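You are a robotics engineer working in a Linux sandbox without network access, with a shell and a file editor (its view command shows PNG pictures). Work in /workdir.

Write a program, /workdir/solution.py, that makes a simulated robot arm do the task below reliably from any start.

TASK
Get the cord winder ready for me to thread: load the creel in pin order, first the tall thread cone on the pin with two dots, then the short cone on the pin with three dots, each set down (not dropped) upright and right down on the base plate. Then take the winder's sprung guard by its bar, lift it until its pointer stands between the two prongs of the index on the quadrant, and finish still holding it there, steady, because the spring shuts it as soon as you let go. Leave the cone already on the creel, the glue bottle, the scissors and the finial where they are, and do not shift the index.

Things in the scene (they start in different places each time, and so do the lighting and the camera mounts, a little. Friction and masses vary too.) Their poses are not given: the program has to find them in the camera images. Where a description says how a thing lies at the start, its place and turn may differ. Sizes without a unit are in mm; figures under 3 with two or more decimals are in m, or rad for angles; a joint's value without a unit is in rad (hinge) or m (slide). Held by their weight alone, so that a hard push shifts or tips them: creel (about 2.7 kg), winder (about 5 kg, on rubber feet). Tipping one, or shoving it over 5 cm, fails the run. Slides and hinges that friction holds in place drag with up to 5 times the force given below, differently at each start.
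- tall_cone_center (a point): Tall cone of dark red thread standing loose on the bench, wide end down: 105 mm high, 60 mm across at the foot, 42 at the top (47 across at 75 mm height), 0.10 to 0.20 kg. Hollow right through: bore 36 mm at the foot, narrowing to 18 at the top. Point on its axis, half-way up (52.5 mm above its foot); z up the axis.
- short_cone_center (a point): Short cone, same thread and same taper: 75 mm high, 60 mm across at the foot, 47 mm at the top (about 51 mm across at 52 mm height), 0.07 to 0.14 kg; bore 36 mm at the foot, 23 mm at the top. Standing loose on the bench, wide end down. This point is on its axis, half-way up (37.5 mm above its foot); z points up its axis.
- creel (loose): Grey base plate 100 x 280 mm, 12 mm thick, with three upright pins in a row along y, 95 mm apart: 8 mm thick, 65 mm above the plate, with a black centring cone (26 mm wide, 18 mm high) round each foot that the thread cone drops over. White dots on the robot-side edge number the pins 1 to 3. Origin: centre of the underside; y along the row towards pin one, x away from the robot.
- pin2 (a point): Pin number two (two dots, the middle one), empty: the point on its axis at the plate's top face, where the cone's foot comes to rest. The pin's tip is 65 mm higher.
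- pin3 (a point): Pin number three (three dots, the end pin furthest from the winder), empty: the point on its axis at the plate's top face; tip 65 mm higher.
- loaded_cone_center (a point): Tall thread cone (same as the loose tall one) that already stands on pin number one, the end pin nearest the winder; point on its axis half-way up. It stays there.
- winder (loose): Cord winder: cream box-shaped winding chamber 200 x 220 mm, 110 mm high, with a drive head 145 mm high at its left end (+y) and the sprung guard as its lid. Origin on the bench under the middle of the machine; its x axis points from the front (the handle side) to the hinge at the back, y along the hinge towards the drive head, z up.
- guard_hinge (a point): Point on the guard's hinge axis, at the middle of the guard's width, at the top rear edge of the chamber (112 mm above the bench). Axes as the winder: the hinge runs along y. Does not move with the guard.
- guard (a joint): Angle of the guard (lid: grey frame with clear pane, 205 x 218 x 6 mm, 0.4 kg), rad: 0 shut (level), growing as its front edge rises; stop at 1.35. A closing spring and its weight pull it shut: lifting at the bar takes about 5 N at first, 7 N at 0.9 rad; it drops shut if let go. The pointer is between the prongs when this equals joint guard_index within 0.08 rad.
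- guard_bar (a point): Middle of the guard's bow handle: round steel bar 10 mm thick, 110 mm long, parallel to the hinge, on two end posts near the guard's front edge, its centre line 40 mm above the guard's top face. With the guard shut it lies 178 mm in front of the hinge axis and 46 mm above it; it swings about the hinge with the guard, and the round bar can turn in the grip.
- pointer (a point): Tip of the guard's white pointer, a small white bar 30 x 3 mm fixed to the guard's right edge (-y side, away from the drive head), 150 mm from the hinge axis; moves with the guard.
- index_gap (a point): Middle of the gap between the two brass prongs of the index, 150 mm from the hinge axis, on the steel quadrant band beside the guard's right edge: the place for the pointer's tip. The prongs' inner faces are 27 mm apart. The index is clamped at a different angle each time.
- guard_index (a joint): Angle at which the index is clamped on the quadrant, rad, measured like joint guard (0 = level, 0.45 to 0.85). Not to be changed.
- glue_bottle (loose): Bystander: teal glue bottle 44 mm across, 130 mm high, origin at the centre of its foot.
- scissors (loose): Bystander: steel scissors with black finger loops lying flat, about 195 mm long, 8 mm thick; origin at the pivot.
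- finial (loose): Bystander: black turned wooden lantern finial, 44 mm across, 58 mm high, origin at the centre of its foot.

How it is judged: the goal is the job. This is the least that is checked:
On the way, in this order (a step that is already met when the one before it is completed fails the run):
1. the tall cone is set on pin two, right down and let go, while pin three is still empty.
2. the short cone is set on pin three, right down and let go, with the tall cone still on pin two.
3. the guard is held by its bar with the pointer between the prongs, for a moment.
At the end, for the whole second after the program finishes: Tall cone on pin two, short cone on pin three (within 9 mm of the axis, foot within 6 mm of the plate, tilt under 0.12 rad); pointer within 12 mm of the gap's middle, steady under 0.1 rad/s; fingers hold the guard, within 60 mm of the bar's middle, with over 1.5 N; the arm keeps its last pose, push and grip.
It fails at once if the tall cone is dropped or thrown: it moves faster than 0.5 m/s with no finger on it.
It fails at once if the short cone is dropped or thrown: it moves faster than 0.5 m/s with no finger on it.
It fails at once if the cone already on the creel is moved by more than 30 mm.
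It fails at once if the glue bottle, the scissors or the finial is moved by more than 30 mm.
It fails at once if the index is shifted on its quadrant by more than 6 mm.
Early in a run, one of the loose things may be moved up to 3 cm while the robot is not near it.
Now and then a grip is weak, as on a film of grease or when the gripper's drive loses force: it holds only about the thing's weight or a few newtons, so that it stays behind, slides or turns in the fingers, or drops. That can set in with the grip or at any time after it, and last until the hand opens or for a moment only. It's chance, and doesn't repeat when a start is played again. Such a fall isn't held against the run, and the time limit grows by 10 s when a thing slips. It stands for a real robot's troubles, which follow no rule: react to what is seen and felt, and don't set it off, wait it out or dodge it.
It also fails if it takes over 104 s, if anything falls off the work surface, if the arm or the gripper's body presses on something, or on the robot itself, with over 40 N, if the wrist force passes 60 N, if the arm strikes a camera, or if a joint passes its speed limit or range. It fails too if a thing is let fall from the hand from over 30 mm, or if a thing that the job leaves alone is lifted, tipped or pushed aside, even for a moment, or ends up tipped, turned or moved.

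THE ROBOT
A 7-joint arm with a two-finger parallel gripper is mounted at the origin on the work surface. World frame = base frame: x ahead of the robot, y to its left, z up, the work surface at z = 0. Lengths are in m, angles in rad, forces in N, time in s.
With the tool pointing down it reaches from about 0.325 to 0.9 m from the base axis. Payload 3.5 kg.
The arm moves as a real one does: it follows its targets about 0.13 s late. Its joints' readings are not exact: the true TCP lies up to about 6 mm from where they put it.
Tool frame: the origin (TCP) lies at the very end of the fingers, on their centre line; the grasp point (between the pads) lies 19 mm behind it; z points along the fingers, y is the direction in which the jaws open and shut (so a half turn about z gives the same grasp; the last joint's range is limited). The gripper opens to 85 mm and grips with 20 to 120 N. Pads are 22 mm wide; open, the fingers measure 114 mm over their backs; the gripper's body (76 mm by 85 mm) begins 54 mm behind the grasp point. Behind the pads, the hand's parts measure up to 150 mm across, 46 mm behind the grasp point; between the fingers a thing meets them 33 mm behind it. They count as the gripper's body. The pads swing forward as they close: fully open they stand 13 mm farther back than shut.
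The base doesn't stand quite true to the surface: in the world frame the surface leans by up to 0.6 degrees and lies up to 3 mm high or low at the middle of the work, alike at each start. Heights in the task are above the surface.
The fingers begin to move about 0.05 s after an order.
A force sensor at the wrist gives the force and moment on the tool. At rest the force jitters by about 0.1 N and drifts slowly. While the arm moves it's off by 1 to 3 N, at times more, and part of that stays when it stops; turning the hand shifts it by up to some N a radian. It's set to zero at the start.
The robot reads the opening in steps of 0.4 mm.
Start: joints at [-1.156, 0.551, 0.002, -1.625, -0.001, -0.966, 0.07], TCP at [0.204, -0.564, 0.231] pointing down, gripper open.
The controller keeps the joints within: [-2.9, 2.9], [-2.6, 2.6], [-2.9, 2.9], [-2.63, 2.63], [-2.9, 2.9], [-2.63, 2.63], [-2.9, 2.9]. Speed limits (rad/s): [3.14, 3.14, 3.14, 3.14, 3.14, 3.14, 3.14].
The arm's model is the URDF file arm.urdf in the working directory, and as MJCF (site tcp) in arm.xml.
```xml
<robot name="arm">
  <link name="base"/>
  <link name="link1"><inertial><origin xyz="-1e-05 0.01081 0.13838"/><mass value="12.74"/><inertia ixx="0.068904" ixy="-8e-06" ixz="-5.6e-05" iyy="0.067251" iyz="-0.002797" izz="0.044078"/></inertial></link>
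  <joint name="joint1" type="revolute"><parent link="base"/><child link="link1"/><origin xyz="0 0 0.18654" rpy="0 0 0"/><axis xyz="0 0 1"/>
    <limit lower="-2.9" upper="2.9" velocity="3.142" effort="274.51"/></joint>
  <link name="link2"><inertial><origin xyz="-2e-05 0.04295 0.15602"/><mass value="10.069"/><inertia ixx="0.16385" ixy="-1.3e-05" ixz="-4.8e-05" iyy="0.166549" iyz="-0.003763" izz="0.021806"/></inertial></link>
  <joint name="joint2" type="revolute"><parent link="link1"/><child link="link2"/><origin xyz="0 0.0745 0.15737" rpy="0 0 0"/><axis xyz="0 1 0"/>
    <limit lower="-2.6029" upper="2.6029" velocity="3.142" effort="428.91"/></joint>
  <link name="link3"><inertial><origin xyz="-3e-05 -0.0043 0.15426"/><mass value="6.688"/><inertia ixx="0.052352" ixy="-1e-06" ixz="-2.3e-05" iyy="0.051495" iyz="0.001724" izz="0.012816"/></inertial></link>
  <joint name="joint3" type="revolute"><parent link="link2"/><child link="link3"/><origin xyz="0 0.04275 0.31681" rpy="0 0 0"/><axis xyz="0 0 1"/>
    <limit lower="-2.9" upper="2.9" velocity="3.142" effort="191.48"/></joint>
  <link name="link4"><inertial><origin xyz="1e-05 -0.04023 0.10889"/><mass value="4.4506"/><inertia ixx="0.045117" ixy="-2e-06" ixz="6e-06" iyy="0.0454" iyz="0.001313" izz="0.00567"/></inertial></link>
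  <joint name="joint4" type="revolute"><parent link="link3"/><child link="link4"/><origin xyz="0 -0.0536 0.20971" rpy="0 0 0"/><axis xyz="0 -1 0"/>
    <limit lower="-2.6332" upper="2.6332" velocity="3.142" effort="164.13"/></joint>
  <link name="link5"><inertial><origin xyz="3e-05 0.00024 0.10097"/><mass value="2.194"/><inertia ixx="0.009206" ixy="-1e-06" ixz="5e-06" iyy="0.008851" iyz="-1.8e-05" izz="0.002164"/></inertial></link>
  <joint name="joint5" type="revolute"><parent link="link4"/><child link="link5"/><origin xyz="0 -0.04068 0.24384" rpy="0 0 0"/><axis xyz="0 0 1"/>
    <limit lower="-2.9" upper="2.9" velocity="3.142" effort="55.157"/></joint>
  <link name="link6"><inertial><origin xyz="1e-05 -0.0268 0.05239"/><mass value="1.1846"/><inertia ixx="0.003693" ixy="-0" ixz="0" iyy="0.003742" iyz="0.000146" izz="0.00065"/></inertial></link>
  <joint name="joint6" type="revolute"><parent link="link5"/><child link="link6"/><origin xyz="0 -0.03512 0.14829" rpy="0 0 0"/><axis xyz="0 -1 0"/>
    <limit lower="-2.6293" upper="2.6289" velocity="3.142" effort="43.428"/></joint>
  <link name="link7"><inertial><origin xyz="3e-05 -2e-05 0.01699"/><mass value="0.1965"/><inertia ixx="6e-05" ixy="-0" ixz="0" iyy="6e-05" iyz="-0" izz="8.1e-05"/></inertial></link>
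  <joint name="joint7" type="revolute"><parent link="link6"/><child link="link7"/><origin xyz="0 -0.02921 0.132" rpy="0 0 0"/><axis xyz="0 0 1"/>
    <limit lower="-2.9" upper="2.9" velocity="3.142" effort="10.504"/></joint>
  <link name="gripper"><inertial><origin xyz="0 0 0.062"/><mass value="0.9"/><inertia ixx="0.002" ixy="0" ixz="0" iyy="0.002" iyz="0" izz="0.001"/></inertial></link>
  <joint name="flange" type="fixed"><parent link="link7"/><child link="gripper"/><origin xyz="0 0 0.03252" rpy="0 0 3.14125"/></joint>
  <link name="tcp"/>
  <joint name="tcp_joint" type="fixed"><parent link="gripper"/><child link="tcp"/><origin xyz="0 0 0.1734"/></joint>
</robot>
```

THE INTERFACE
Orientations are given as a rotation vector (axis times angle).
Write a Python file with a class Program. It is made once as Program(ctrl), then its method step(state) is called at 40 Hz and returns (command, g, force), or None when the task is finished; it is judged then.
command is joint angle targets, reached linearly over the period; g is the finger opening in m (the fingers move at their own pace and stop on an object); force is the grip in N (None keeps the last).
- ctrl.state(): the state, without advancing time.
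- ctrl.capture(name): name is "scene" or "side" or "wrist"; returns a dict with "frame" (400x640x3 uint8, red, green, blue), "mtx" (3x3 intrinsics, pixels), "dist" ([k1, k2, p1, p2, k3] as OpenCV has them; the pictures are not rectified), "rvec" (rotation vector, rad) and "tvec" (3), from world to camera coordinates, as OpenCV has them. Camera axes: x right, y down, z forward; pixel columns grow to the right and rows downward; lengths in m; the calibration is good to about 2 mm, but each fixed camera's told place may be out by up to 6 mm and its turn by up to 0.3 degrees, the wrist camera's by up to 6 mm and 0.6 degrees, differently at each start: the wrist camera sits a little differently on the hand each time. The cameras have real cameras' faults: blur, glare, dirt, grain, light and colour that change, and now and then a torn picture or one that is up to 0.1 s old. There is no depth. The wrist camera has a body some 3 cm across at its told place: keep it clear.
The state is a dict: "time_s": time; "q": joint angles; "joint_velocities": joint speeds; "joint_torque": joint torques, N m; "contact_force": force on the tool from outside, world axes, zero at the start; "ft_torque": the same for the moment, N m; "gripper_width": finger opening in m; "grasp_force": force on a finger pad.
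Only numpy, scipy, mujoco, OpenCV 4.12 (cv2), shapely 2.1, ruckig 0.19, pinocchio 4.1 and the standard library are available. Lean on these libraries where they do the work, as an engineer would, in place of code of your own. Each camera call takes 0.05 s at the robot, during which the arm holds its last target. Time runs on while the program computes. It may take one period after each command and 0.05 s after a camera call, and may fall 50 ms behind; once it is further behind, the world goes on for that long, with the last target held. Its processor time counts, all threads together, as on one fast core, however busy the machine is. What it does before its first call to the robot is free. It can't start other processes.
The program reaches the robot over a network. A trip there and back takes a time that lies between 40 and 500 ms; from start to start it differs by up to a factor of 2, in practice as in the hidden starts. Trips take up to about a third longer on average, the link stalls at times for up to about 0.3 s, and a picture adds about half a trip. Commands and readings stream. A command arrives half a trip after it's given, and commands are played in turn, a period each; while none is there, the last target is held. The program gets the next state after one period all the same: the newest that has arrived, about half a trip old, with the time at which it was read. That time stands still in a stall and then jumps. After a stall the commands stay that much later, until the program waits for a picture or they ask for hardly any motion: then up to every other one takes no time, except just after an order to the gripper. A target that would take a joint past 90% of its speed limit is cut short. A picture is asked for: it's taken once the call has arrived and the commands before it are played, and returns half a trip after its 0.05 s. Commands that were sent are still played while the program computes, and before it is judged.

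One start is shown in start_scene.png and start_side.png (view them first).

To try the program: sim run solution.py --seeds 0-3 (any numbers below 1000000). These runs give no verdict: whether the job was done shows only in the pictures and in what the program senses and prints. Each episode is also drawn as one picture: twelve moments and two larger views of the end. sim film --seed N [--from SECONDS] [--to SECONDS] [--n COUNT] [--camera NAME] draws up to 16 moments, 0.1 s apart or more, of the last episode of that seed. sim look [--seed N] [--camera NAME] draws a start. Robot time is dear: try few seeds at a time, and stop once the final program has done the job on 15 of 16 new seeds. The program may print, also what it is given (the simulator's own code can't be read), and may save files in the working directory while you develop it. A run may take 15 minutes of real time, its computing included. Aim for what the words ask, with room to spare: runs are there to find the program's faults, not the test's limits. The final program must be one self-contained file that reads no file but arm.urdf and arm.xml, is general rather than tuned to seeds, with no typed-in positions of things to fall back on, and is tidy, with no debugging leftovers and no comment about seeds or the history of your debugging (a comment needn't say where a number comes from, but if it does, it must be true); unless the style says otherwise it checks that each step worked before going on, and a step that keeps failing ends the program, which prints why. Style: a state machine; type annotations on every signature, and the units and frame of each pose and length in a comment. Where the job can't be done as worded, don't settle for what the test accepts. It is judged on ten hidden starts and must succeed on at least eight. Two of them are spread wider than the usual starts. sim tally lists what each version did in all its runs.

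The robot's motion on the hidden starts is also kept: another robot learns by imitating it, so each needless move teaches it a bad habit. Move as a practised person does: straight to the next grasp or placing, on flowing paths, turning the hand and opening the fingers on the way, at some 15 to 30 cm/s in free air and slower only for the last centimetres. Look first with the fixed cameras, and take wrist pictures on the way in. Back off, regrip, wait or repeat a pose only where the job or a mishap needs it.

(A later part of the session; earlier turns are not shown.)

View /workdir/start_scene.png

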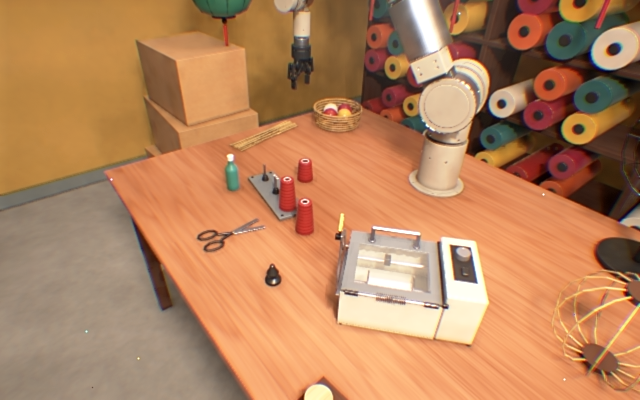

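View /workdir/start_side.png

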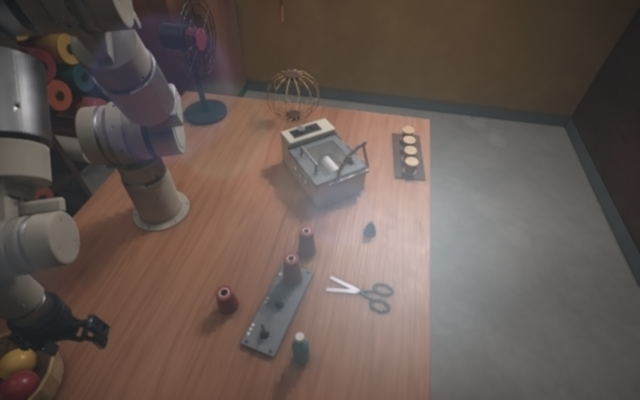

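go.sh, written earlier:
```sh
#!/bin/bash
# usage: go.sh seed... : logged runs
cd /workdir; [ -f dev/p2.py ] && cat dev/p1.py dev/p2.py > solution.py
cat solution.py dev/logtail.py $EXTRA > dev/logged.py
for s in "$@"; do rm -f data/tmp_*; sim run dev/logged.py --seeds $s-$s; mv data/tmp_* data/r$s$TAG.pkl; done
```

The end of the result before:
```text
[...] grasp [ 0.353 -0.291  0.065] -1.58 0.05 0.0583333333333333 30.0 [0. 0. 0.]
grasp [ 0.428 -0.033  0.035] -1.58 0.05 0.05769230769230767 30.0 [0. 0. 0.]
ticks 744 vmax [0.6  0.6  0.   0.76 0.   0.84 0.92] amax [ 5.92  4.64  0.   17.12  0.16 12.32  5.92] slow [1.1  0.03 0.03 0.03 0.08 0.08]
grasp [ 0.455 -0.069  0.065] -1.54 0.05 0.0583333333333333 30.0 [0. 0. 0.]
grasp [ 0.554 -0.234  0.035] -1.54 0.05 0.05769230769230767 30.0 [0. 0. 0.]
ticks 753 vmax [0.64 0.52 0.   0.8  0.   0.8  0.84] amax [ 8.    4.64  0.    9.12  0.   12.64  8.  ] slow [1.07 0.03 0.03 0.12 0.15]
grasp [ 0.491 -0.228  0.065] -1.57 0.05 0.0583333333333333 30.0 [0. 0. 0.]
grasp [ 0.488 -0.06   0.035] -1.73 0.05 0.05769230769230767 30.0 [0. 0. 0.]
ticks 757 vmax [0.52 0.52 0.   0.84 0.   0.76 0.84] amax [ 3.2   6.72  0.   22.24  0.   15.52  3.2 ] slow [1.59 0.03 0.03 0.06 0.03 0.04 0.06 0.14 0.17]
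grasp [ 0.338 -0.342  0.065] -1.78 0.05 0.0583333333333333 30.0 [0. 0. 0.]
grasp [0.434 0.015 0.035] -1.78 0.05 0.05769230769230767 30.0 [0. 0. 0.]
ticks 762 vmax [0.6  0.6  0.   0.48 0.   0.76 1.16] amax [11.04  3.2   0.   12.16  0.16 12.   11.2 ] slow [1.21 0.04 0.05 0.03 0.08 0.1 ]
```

```bash
cd /workdir; time dev/go.sh 1 0
```

```text
seed 1: ran (27.17 s, 0.9 s of it while the program computed)
  peaks (forces smoothed over 0.04 s; joint_speed as a share of its limit): {'wrist_N': 16.39, 'joint_speed': 0.33}
  printed:
      0.0 s  SURVEY
    mount [0.0018 0.004  0.0032] 0.7222222222222222
    survey 0.7886752136752136 0.6301150061901348 [[0.98, 1.19], [0.59, 0.52]]
    scene [array([ 0.434, -0.423,  0.   ]), array([ 0.53, -0.09,  0.  ])] [ 0.665 -0.054  0.   ] [0.547 0.238 0.   ]
      0.0 s  REACH_CONE
    cone [ 0.4274 -0.4202 -0.0033] 0.6947368421052632
      3.5 s  GRASP_CONE
    grasp [ 0.4274 -0.4202  0.0617] -1.7 0.047291 0.07413583333333333 31.669210464460775 [-0.  -0.7  6.3]
      5.2 s  CARRY
    creel [ 0.6579 -0.0555 -0.0026] -0.114 [-0.002  0.001  1.   ] 0.875
      7.8 s  SET_DOWN
    seat [ 0.6579 -0.0555  0.0744] 0.047291 0.0
    touch -0.0013 [-0.5  0.1  7.3] -0.0026738036760183825
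     10.9 s  REACH_CONE
    cone [ 0.5255 -0.0893 -0.0023] 0.735632183908046
     12.4 s  GRASP_CONE
    grasp [ 0.5255 -0.0893  0.0327] -1.69 0.051262 0.05041153846153844 31.351335031722556 [0.1 0.1 1. ]
     14.1 s  CARRY
    creel [ 0.6566 -0.0543 -0.0034] -0.118 [-0.002  0.002  1.   ] 0.9
     15.7 s  SET_DOWN
    seat [ 0.6455 -0.1487  0.0435] 0.051262 0.0
    touch 0.0002 [-1.1  0.3  8.9] -0.0024428078724852698
     18.5 s  REACH_BAR
    winder [ 0.5435  0.236  -0.0015] 0.671 [-0.002  0.004  1.   ] 0.7875647668393783
    index 0.7520000000000003 0.1937781572341919
     21.2 s  GRASP_BAR
    bar 0.008664 [1.  1.1 0.1]
     22.9 s  LIFT_GUARD
     24.6 s  CHECK_POINTER
    check 0.7520000000000003 0.7520000000000003 0.26343492 0.7220000000000003 0.28591686 [-5.1 -3.6 -3.9] 0.008303
    Done: the creel is loaded and the guard is held at the index.
seed 1 drawn, picture: /workdir/pics/film_14_1.png
1 run
seed 0: ran (30.77 s, 1.28 s of it while the program computed)
  peaks (forces smoothed over 0.04 s; joint_speed as a share of its limit): {'wrist_N': 19.66, 'joint_speed': 0.27}
  printed:
      0.0 s  SURVEY
    mount [ 0.0018 -0.0019  0.0038] 0.6666666666666666
    survey 0.7645151783082818 0.5805477726374318 [[1.02, 0.95], [0.49, 0.49]]
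    scene [array([0.512, 0.039, 0.   ]), array([ 0.383, -0.276,  0.   ])] [ 0.631 -0.18   0.   ] [0.49  0.267 0.   ]
      0.0 s  REACH_CONE
    cone [ 0.5261  0.0548 -0.0033] 0.7368421052631579
      5.5 s  GRASP_CONE
    grasp [0.5261 0.0548 0.0617] -1.6 0.046569 0.07834749999999999 30.61299208253331 [ 0.5 -0.3 -0.9]
      7.3 s  CARRY
    creel [ 0.632  -0.1785 -0.0042] -0.022 [-0.003  0.003  1.   ] 0.7128712871287128
      9.5 s  SET_DOWN
    seat [ 0.6321 -0.1786  0.0728] 0.046569 0.0
    touch -0.0006 [-1.5  0.9  8.7] -0.0030695724044143557
     12.7 s  REACH_CONE
    cone [ 0.388  -0.2714 -0.0015] 0.7931034482758621
     14.7 s  GRASP_CONE
    grasp [ 0.388  -0.2714  0.0335] -1.59 0.051262 0.05041153846153844 32.30527162706121 [0.9 0.6 2.6]
     16.5 s  CARRY
    creel [ 0.631  -0.1772 -0.005 ] -0.025 [-0.003  0.003  1.   ] 0.7804878048780488
     18.5 s  SET_DOWN
    seat [ 0.6287 -0.2722  0.0417] 0.051262 0.0
    touch 0.0013 [-2.   1.2  8. ] -0.002880766361425563
     21.3 s  REACH_BAR
    winder [0.4912 0.2623 0.0007] 0.581 [-0.005  0.001  1.   ] 0.8375634517766497
    index 0.44000000000000006 0.2850165367126465
     24.6 s  GRASP_BAR
    bar 0.008664 [-2.1 -0.3  0.8]
     26.5 s  LIFT_GUARD
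     27.6 s  CHECK_POINTER
    check 0.44000000000000006 0.42200000000000004 0.2593288 0.41000000000000003 0.32618466 [-4.   0.4 -7.5] 0.008303
    Done: the creel is loaded and the guard is held at the index.
seed 0 drawn, picture: /workdir/pics/film_15_0.png
1 run

real	3m58.233s
user	0m0.115s
sys	0m0.044s
```

View /workdir/pics/film_15_0.png

```bash
cd /workdir; cat > dev/show.py <<'E'
import sys,pickle;sys.path.insert(0,'.')
from solution import *
np.set_printoptions(precision=4,suppress=True,linewidth=170)
arm=Arm()
def load(n): return pickle.load(open(f'data/r{n}.pkl','rb'))
def trace(n,t0,t1,k=2):
    for st,r in load(n)[0][::k]:
        if t0<=st['time_s']<=t1: print(f"{st['time_s']:.2f}",(arm.tool(r[0]).p*1e3).round(1),(arm.tool(st['q']).p*1e3).round(1),st['contact_force'].round(1),round(r[1]*1e3,1),round(st['gripper_width']*1e3,1),round(st['grasp_force'],1))
def wrist(ns,out='pics/z1.png',names=('wrist',),skip=1):
    ims=[(255*(s[1]['frame']/255.)**(.6 if s[0]=='wrist' else 1)).astype(np.uint8)[:,(130 if s[0]=='wrist' else 140):(510 if s[0]=='wrist' else 520)] for n in ns for s in [x for x in load(n)[1] if x[0] in names][skip:]]
    while len(ims)%6: ims.append(ims[0]*0)
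    cv2.imwrite(out,np.vstack([np.hstack(ims[i:i+6]) for i in range(0,len(ims),6)])[...,::-1])
E
python -c "
import sys;sys.path.insert(0,'dev')
from show import *
wrist([1,0]);trace(1,4.2,5.9);print();trace(1,9.3,11.3);print();trace(1,22,26,3)"
```

View /workdir/pics/z1.png

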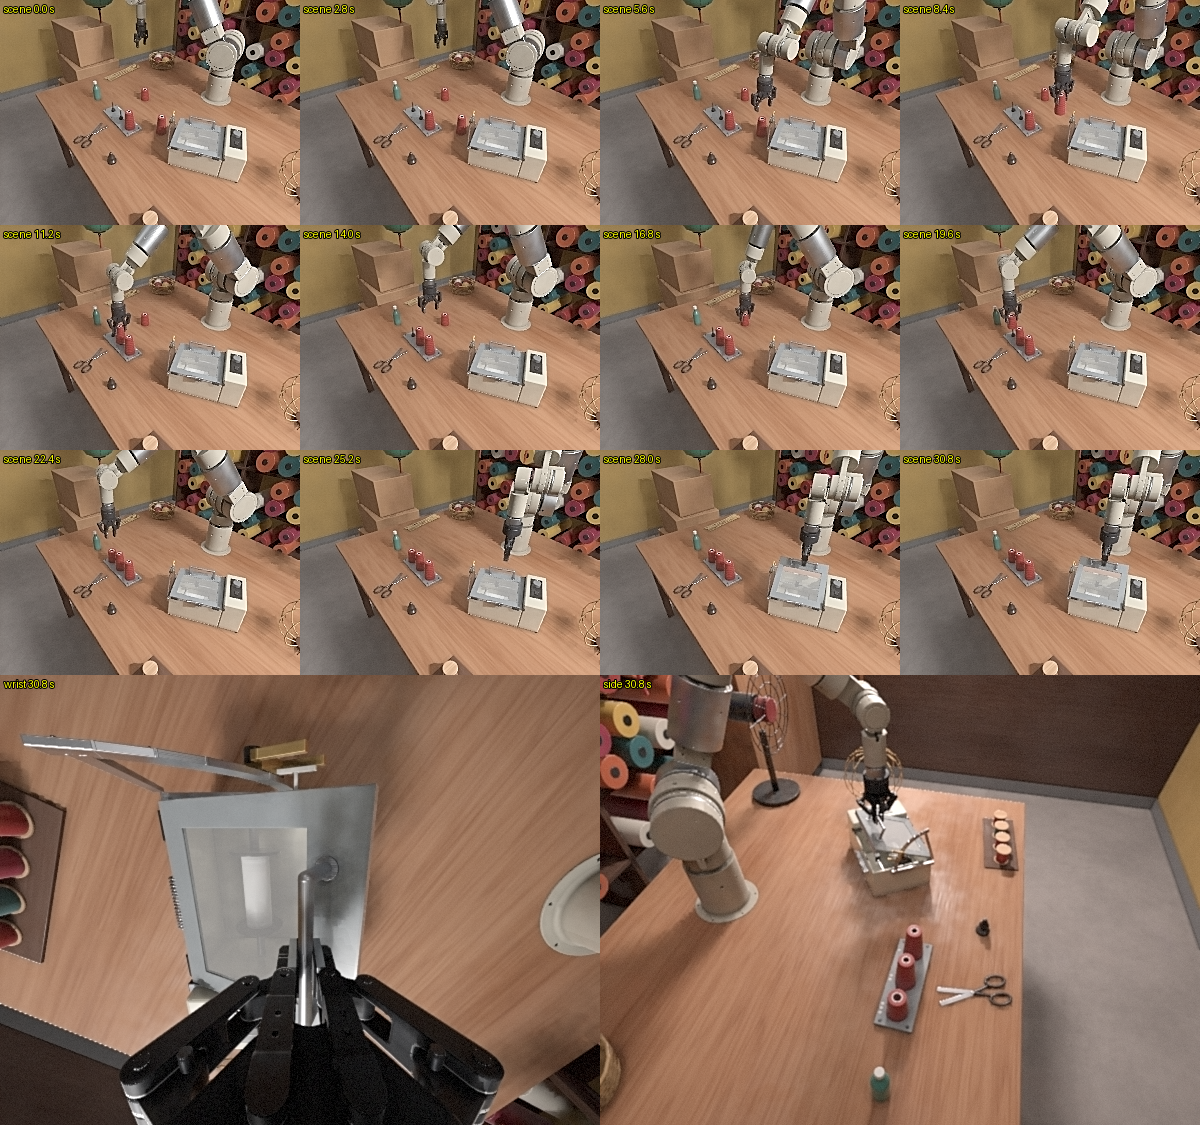

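```text
4.20 [ 427.4 -420.2  104.5] [ 434.8 -423.7  144. ] [-0.  -0.5  0.6] 76.0 76.2 0.0
4.26 [ 427.4 -420.2   96.5] [ 434.2 -423.4  141. ] [ 0.1 -0.9  1. ] 76.0 76.2 0.0
4.30 [ 427.4 -420.2   88.5] [ 433.3 -422.7  137.3] [0.6 0.  0.7] 76.0 76.2 0.0
4.35 [ 427.4 -420.2   80.7] [ 431.7 -421.6  131.2] [ 0.4 -0.2  0.9] 76.0 76.2 0.0
4.41 [ 427.4 -420.2   73.5] [ 429.5 -420.4  122.9] [-0.8  0.6  1.2] 76.0 76.2 0.0
4.45 [ 427.4 -420.2   67.8] [ 428.3 -419.9  116.8] [-0.8 -0.1  0.4] 76.0 76.2 0.0
4.50 [ 427.4 -420.2   64.1] [ 427.6 -419.6  109.8] [-0.4  0.6  0.6] 76.0 76.2 0.0
4.56 [ 427.4 -420.2   62.3] [ 427.8 -420.   101.9] [ 0.4 -0.1  1.1] 76.0 76.2 0.0
4.61 [ 427.4 -420.2   61.7] [ 427.9 -420.2   94.4] [ 0.6 -0.4  1.1] 76.0 76.2 0.0
4.66 [ 427.4 -420.2   61.7] [ 427.7 -420.1   86.5] [ 0.7 -0.5 -0.3] 76.0 76.2 0.0
4.71 [ 427.4 -420.2   61.7] [ 427.4 -419.8   78.7] [ 0.7 -1.2 -0.9] 0.0 76.2 0.0
4.75 [ 427.4 -420.2   61.7] [ 427.  -419.6   72.9] [0.2 0.1 0.1] 0.0 76.2 0.0
4.80 [ 427.4 -420.2   61.7] [ 426.7 -419.3   67.4] [-0.2  0.1 -0.5] 0.0 76.2 0.0
4.85 [ 427.4 -420.2   61.7] [ 426.5 -419.2   63.7] [ 0.1 -0.  -0.5] 0.0 76.2 0.0
4.91 [ 427.4 -420.2   61.7] [ 426.8 -419.5   61.9] [-0.5 -0.1 -0.6] 0.0 76.2 0.0
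4.96 [ 427.4 -420.2   61.7] [ 427.2 -419.9   61.8] [-0.6 -0.6 -0.5] 0.0 72.6 0.0
5.00 [ 427.4 -420.2   61.7] [ 427.6 -420.3   62.1] [-0.5 -0.5  0.4] 0.0 66.8 0.0
5.03 [ 427.4 -420.2   61.7] [ 427.7 -420.4   62.1] [-0.1 -0.3  0.3] 0.0 63.2 0.0
5.10 [ 427.4 -420.2   61.7] [ 427.5 -420.4   62. ] [-0.3  0.1 -0.1] 0.0 52.0 0.0
5.16 [ 427.4 -420.2   61.7] [ 427.8 -421.    62.6] [ 0.9 -1.7 -0.1] 0.0 47.3 30.8
5.21 [ 427.4 -420.2   61.7] [ 427.9 -421.    62.5] [-0.  -0.7  6.3] 0.0 47.3 31.7
5.25 [ 427.4 -420.2   62.1] [ 427.8 -421.1   62.5] [0.2 0.1 3.1] 0.0 47.3 31.3
5.30 [ 427.4 -420.2   63.7] [ 427.8 -421.    62.5] [-0.1 -0.3  3.7] 0.0 47.3 31.3
5.34 [ 427.4 -420.2   67. ] [ 427.8 -421.    62.5] [-0.2 -0.3  3.8] 0.0 47.3 31.3
5.38 [ 427.4 -420.2   72.3] [ 427.8 -421.    62.5] [ 0.1 -0.3  3.3] 0.0 47.3 31.2
5.44 [ 427.4 -420.2   79.7] [ 427.8 -421.    62.5] [ 0.3 -0.5  4.1] 0.0 47.3 31.3
5.50 [ 427.4 -420.1   89. ] [ 427.8 -420.9   62.5] [ 0.3 -0.6  4.2] 0.0 47.3 31.3
5.53 [ 427.4 -420.2  100.3] [ 427.8 -421.    62.5] [ 0.5 -0.5  4.3] 0.0 47.3 31.3
5.58 [ 427.4 -420.2  113.2] [ 427.8 -420.9   62.6] [ 1.  -0.9  2.5] 0.0 47.3 31.1
5.66 [ 427.4 -420.2  127. ] [ 425.7 -418.8   63.5] [-0.7  0.8 -2.8] 0.0 47.3 30.8
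5.71 [ 427.4 -420.2  141. ] [ 425.  -418.4   66.8] [-0.6 -0.3 -3.6] 0.0 47.3 30.8
5.76 [ 428.8 -418.   154.6] [ 424.9 -418.4   72.7] [-0.9  0.6 -2.7] 0.0 47.3 30.8
5.80 [ 433.7 -410.4  165.2] [ 425.3 -418.6   79.4] [ 0.   0.1 -2.9] 0.0 47.3 30.8
5.85 [ 440.2 -400.4  172.5] [ 425.8 -419.1   89.4] [-0.3 -0.1 -2.4] 0.0 47.3 30.8
5.90 [ 447.3 -389.5  177.8] [ 426.1 -419.5  101.1] [-1.2  0.6 -2.1] 0.0 47.3 30.8

9.37 [657.9 -55.5  78.5] [658.3 -55.2  88.4] [-0.3 -0.4 -1. ] 0.0 47.3 30.9
9.42 [657.9 -55.5  78.3] [658.5 -55.3  86.7] [-0.4  0.2 -1.4] 0.0 47.3 30.9
9.46 [657.9 -55.5  78. ] [658.5 -55.3  85.1] [-0.3  0.3 -1.4] 0.0 47.3 30.9
9.52 [657.9 -55.5  77.6] [658.3 -55.2  82.8] [-0.4  0.1 -1. ] 0.0 47.3 30.9
9.57 [657.9 -55.5  77.3] [658.1 -55.2  81. ] [-0.1  0.3 -0.9] 0.0 47.3 30.9
9.61 [657.9 -55.5  76.9] [657.9 -55.2  79.7] [-0.5  0.3 -1.2] 0.0 47.3 30.9
9.65 [657.9 -55.5  76.6] [657.7 -55.2  78.9] [-0.2 -0.2 -1.2] 0.0 47.3 30.9
9.71 [657.9 -55.5  76.2] [657.8 -55.2  78.4] [-0.1  0.2 -0.9] 0.0 47.3 30.9
9.77 [657.9 -55.5  75.9] [658.1 -55.2  78.3] [-0.2  0.1 -0.6] 0.0 47.3 30.9
9.81 [657.9 -55.5  75.5] [658.2 -55.3  78.1] [-0.3 -0.1 -0.6] 0.0 47.3 30.9
9.87 [657.9 -55.5  75.2] [658.2 -55.3  77.8] [-0.4 -0.1 -0.9] 0.0 47.3 30.9
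9.92 [657.9 -55.5  74.8] [658.1 -55.3  77.4] [-0.7  0.1 -1.1] 0.0 47.3 30.9
9.95 [657.9 -55.5  74.5] [658.1 -55.3  77.1] [-0.6 -0.1 -1.3] 0.0 47.3 30.9
10.02 [657.9 -55.5  74.1] [658.  -55.3  76.6] [-0.4  0.1 -1.4] 0.0 47.3 30.9
10.06 [657.9 -55.5  73.8] [658.  -55.3  76.2] [-0.2  0.1 -1. ] 0.0 47.3 30.9
10.11 [657.9 -55.5  73.4] [658.  -55.3  75.9] [-0.3 -0.1 -0.8] 0.0 47.3 30.9
10.14 [657.9 -55.5  73.1] [658.  -55.3  75.6] [ 0.  -0.3 -0.8] 0.0 47.3 30.9
10.22 [657.9 -55.5  72.7] [657.9 -55.3  75.1] [ 0.1 -0.3 -1. ] 0.0 47.3 30.9
10.27 [657.9 -55.5  72.4] [657.9 -55.3  74.7] [ 0.1 -0.3 -1. ] 0.0 47.3 30.9
10.31 [657.9 -55.5  72. ] [657.9 -55.3  74.4] [ 0.2 -0.2 -1.2] 0.0 47.3 30.9
10.37 [657.9 -55.5  71.7] [657.9 -55.3  74. ] [-0.1 -0.2 -1. ] 0.0 47.3 30.9
10.41 [657.9 -55.5  71.3] [657.9 -55.3  73.7] [-0.1 -0.2 -1. ] 0.0 47.3 30.9
10.47 [657.9 -55.5  71. ] [657.9 -55.3  73.3] [-0.1  0.2  0.4] 0.0 47.3 31.0
10.52 [657.9 -55.5  70.6] [658.1 -55.3  73.2] [-0.1  0.4  1.7] 0.0 47.3 31.2
10.57 [657.9 -55.5  70.5] [658.1 -55.2  73.1] [-1.1  1.4  4.9] 0.0 47.3 31.6
10.60 [657.9 -55.5  73.1] [658.1 -55.2  73.1] [-1.3  1.4  6.5] 0.0 47.3 31.7
10.65 [657.9 -55.5  73.1] [658.2 -55.3  73.1] [-2.1  1.9  9.4] 63.3 47.3 32.1
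10.71 [657.9 -55.5  73.1] [658.2 -55.2  73. ] [-2.7  2.1 12. ] 63.3 47.3 32.4
10.77 [657.9 -55.5  73.1] [658.2 -55.3  73. ] [-3.4  2.4 14.7] 63.3 47.3 32.7
10.81 [657.9 -55.5  73.1] [658.3 -55.3  73. ] [-3.8  2.7 16.4] 63.3 47.3 32.9
10.87 [657.9 -55.5  73.1] [658.6 -55.3  72.8] [-0.   0.5  3. ] 63.3 48.7 4.1
10.91 [657.9 -55.5  73.2] [658.3 -55.3  71.9] [ 0.8  0.4 -0.1] 63.3 54.1 0.0
10.96 [657.9 -55.5  74.1] [657.6 -55.5  71.6] [-0.8  0.  -0.4] 63.3 61.7 0.0
11.01 [657.9 -55.5  76.5] [658.3 -55.6  72.4] [ 0.  -0.2  0.3] 63.3 63.2 0.0
11.06 [657.9 -55.5  80.8] [658.1 -55.3  72.5] [-0.4  0.3  0.2] 63.3 63.2 0.0
11.11 [657.9 -55.5  87.1] [657.6 -55.3  72.2] [-0.5  0.3 -0.5] 63.3 63.2 0.0
11.17 [657.9 -55.5  95.5] [657.8 -55.6  72.5] [ 0.  -0.2 -0.1] 63.3 63.2 0.0
11.21 [657.9 -55.5 105.8] [657.7 -55.5  72.6] [-0.1 -0.2  0. ] 63.3 63.2 0.0
11.24 [657.9 -55.5 118. ] [657.4 -55.4  72.8] [-0.2  0.2 -0.4] 63.3 63.2 0.0

22.07 [483.  187.3 162.9] [485.1 189.5 211.7] [2.1 0.3 0.6] 40.0 40.1 0.0
22.14 [483.  187.3 151.5] [483.7 188.7 200.8] [ 1.2  1.3 -0.5] 40.0 40.1 0.0
22.22 [483.1 187.3 142.9] [482.5 187.9 189.6] [1.1 0.5 0.2] 40.0 40.1 0.0
22.29 [483.1 187.3 138.6] [482.7 188.  179.1] [1.  0.9 0.5] 40.0 40.1 0.0
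22.37 [483.1 187.3 137.7] [482.7 188.1 167.5] [-0.2  0.4  0.1] 40.0 40.1 0.0
22.43 [483.1 187.3 137.7] [482.4 188.  157.1] [1.1 0.3 0. ] 0.0 40.1 0.0
22.51 [483.1 187.3 137.7] [481.8 187.8 146.7] [ 0.3 -0.5 -0. ] 0.0 40.1 0.0
22.59 [483.1 187.3 137.7] [481.6 187.5 139.6] [ 1.   1.2 -0.2] 0.0 40.1 0.0
22.66 [483.1 187.3 137.7] [482.  187.6 137.7] [ 0.6  0.2 -0.3] 0.0 36.5 0.0
22.74 [483.1 187.3 137.7] [482.9 187.9 137.9] [ 0.8  0.3 -0. ] 0.0 24.2 0.0
22.82 [483.1 187.3 137.7] [483.1 188.  137.8] [ 0.8  0.5 -0. ] 0.0 13.0 0.0
22.88 [483.1 187.3 137.7] [483.2 188.  137.9] [0.9 1.2 0. ] 0.0 8.7 38.9
22.96 [483.1 187.3 138.1] [483.2 187.9 137.9] [0.7 1.6 0.5] 0.0 8.7 38.9
23.03 [483.8 187.8 140.9] [483.2 188.  137.9] [0.6 1.8 0.3] 0.0 8.7 38.9
23.12 [485.3 189.  147.5] [483.2 187.9 137.9] [0.6 2.2 0.5] 0.0 8.7 38.9
23.18 [487.6 190.8 155.8] [483.2 187.9 137.9] [0.5 2.4 0.5] 0.0 8.7 38.9
23.27 [490.2 192.8 164.1] [483.2 187.9 137.9] [ 0.8  2.6 -0.1] 0.0 8.7 38.9
23.31 [493.2 195.2 172.3] [483.2 188.  138.2] [ 2.8  2.8 -4.8] 0.0 8.7 38.8
23.42 [496.5 197.7 180.3] [484.3 188.8 143.3] [ 3.6  4.9 -8.4] 0.0 8.7 38.8
23.48 [500.1 200.5 188. ] [486.  190.  149.9] [ 2.7  4.7 -9.7] 0.0 8.7 38.7
23.55 [503.9 203.6 195.6] [488.1 191.6 157.2] [  2.7   5.2 -10.1] 0.0 8.7 38.6
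23.64 [508.1 206.8 202.9] [491.4 194.1 167.3] [  2.3   5.  -11.1] 0.0 8.7 38.8
23.72 [512.5 210.3 209.9] [494.4 196.4 175.3] [  2.6   4.  -11.6] 0.0 8.7 38.7
23.79 [517.2 214.  216.6] [497.7 198.9 183.1] [  3.3   2.9 -10.9] 0.0 8.7 38.8
23.87 [522.2 217.9 223. ] [501.2 201.5 190.6] [  2.5   3.6 -12. ] 0.0 8.7 38.8
23.94 [527.3 222.  229.1] [505.  204.4 197.8] [  3.3   3.2 -12. ] 0.0 8.7 38.8
24.02 [532.7 226.3 234.9] [509.  207.5 204.8] [  2.7   3.1 -12.8] 0.0 8.7 38.7
24.09 [538.3 230.7 240.3] [513.1 210.7 211.5] [  2.    2.1 -12.5] 0.0 8.7 38.7
24.17 [543.  234.4 244.4] [517.7 214.2 218.1] [  2.2   1.6 -12.7] 0.0 8.3 38.6
24.23 [545.3 236.2 246.3] [522.1 217.6 224.1] [  2.3   1.1 -13.3] 0.0 8.3 38.6
24.30 [545.7 236.5 246.7] [526.4 220.9 229.3] [  2.4  -0.4 -13.1] 0.0 8.3 38.7
24.39 [545.7 236.5 246.7] [532.5 225.5 236. ] [  0.   -1.4 -12.7] 0.0 8.3 38.7
24.46 [545.7 236.5 246.7] [536.6 228.7 240.1] [-1.1 -2.1 -9.2] 0.0 8.3 38.9
24.54 [545.7 236.5 246.7] [540.6 231.8 243.9] [-4.  -3.4 -5.4] 0.0 8.3 39.3
24.93 [545.7 236.5 246.7] [543.  233.6 246.1] [-4.  -3.8 -4.6] 0.0 8.3 39.2
24.98 [545.7 236.5 246.7] [542.9 233.6 246. ] [-4.  -3.7 -4.9] 0.0 8.3 39.2
25.07 [545.7 236.5 246.7] [543.  233.6 246.1] [-3.9 -3.7 -4.8] 0.0 8.3 39.2
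25.15 [545.7 236.5 246.7] [543.  233.6 246.1] [-3.9 -3.6 -4.8] 0.0 8.3 39.1
```

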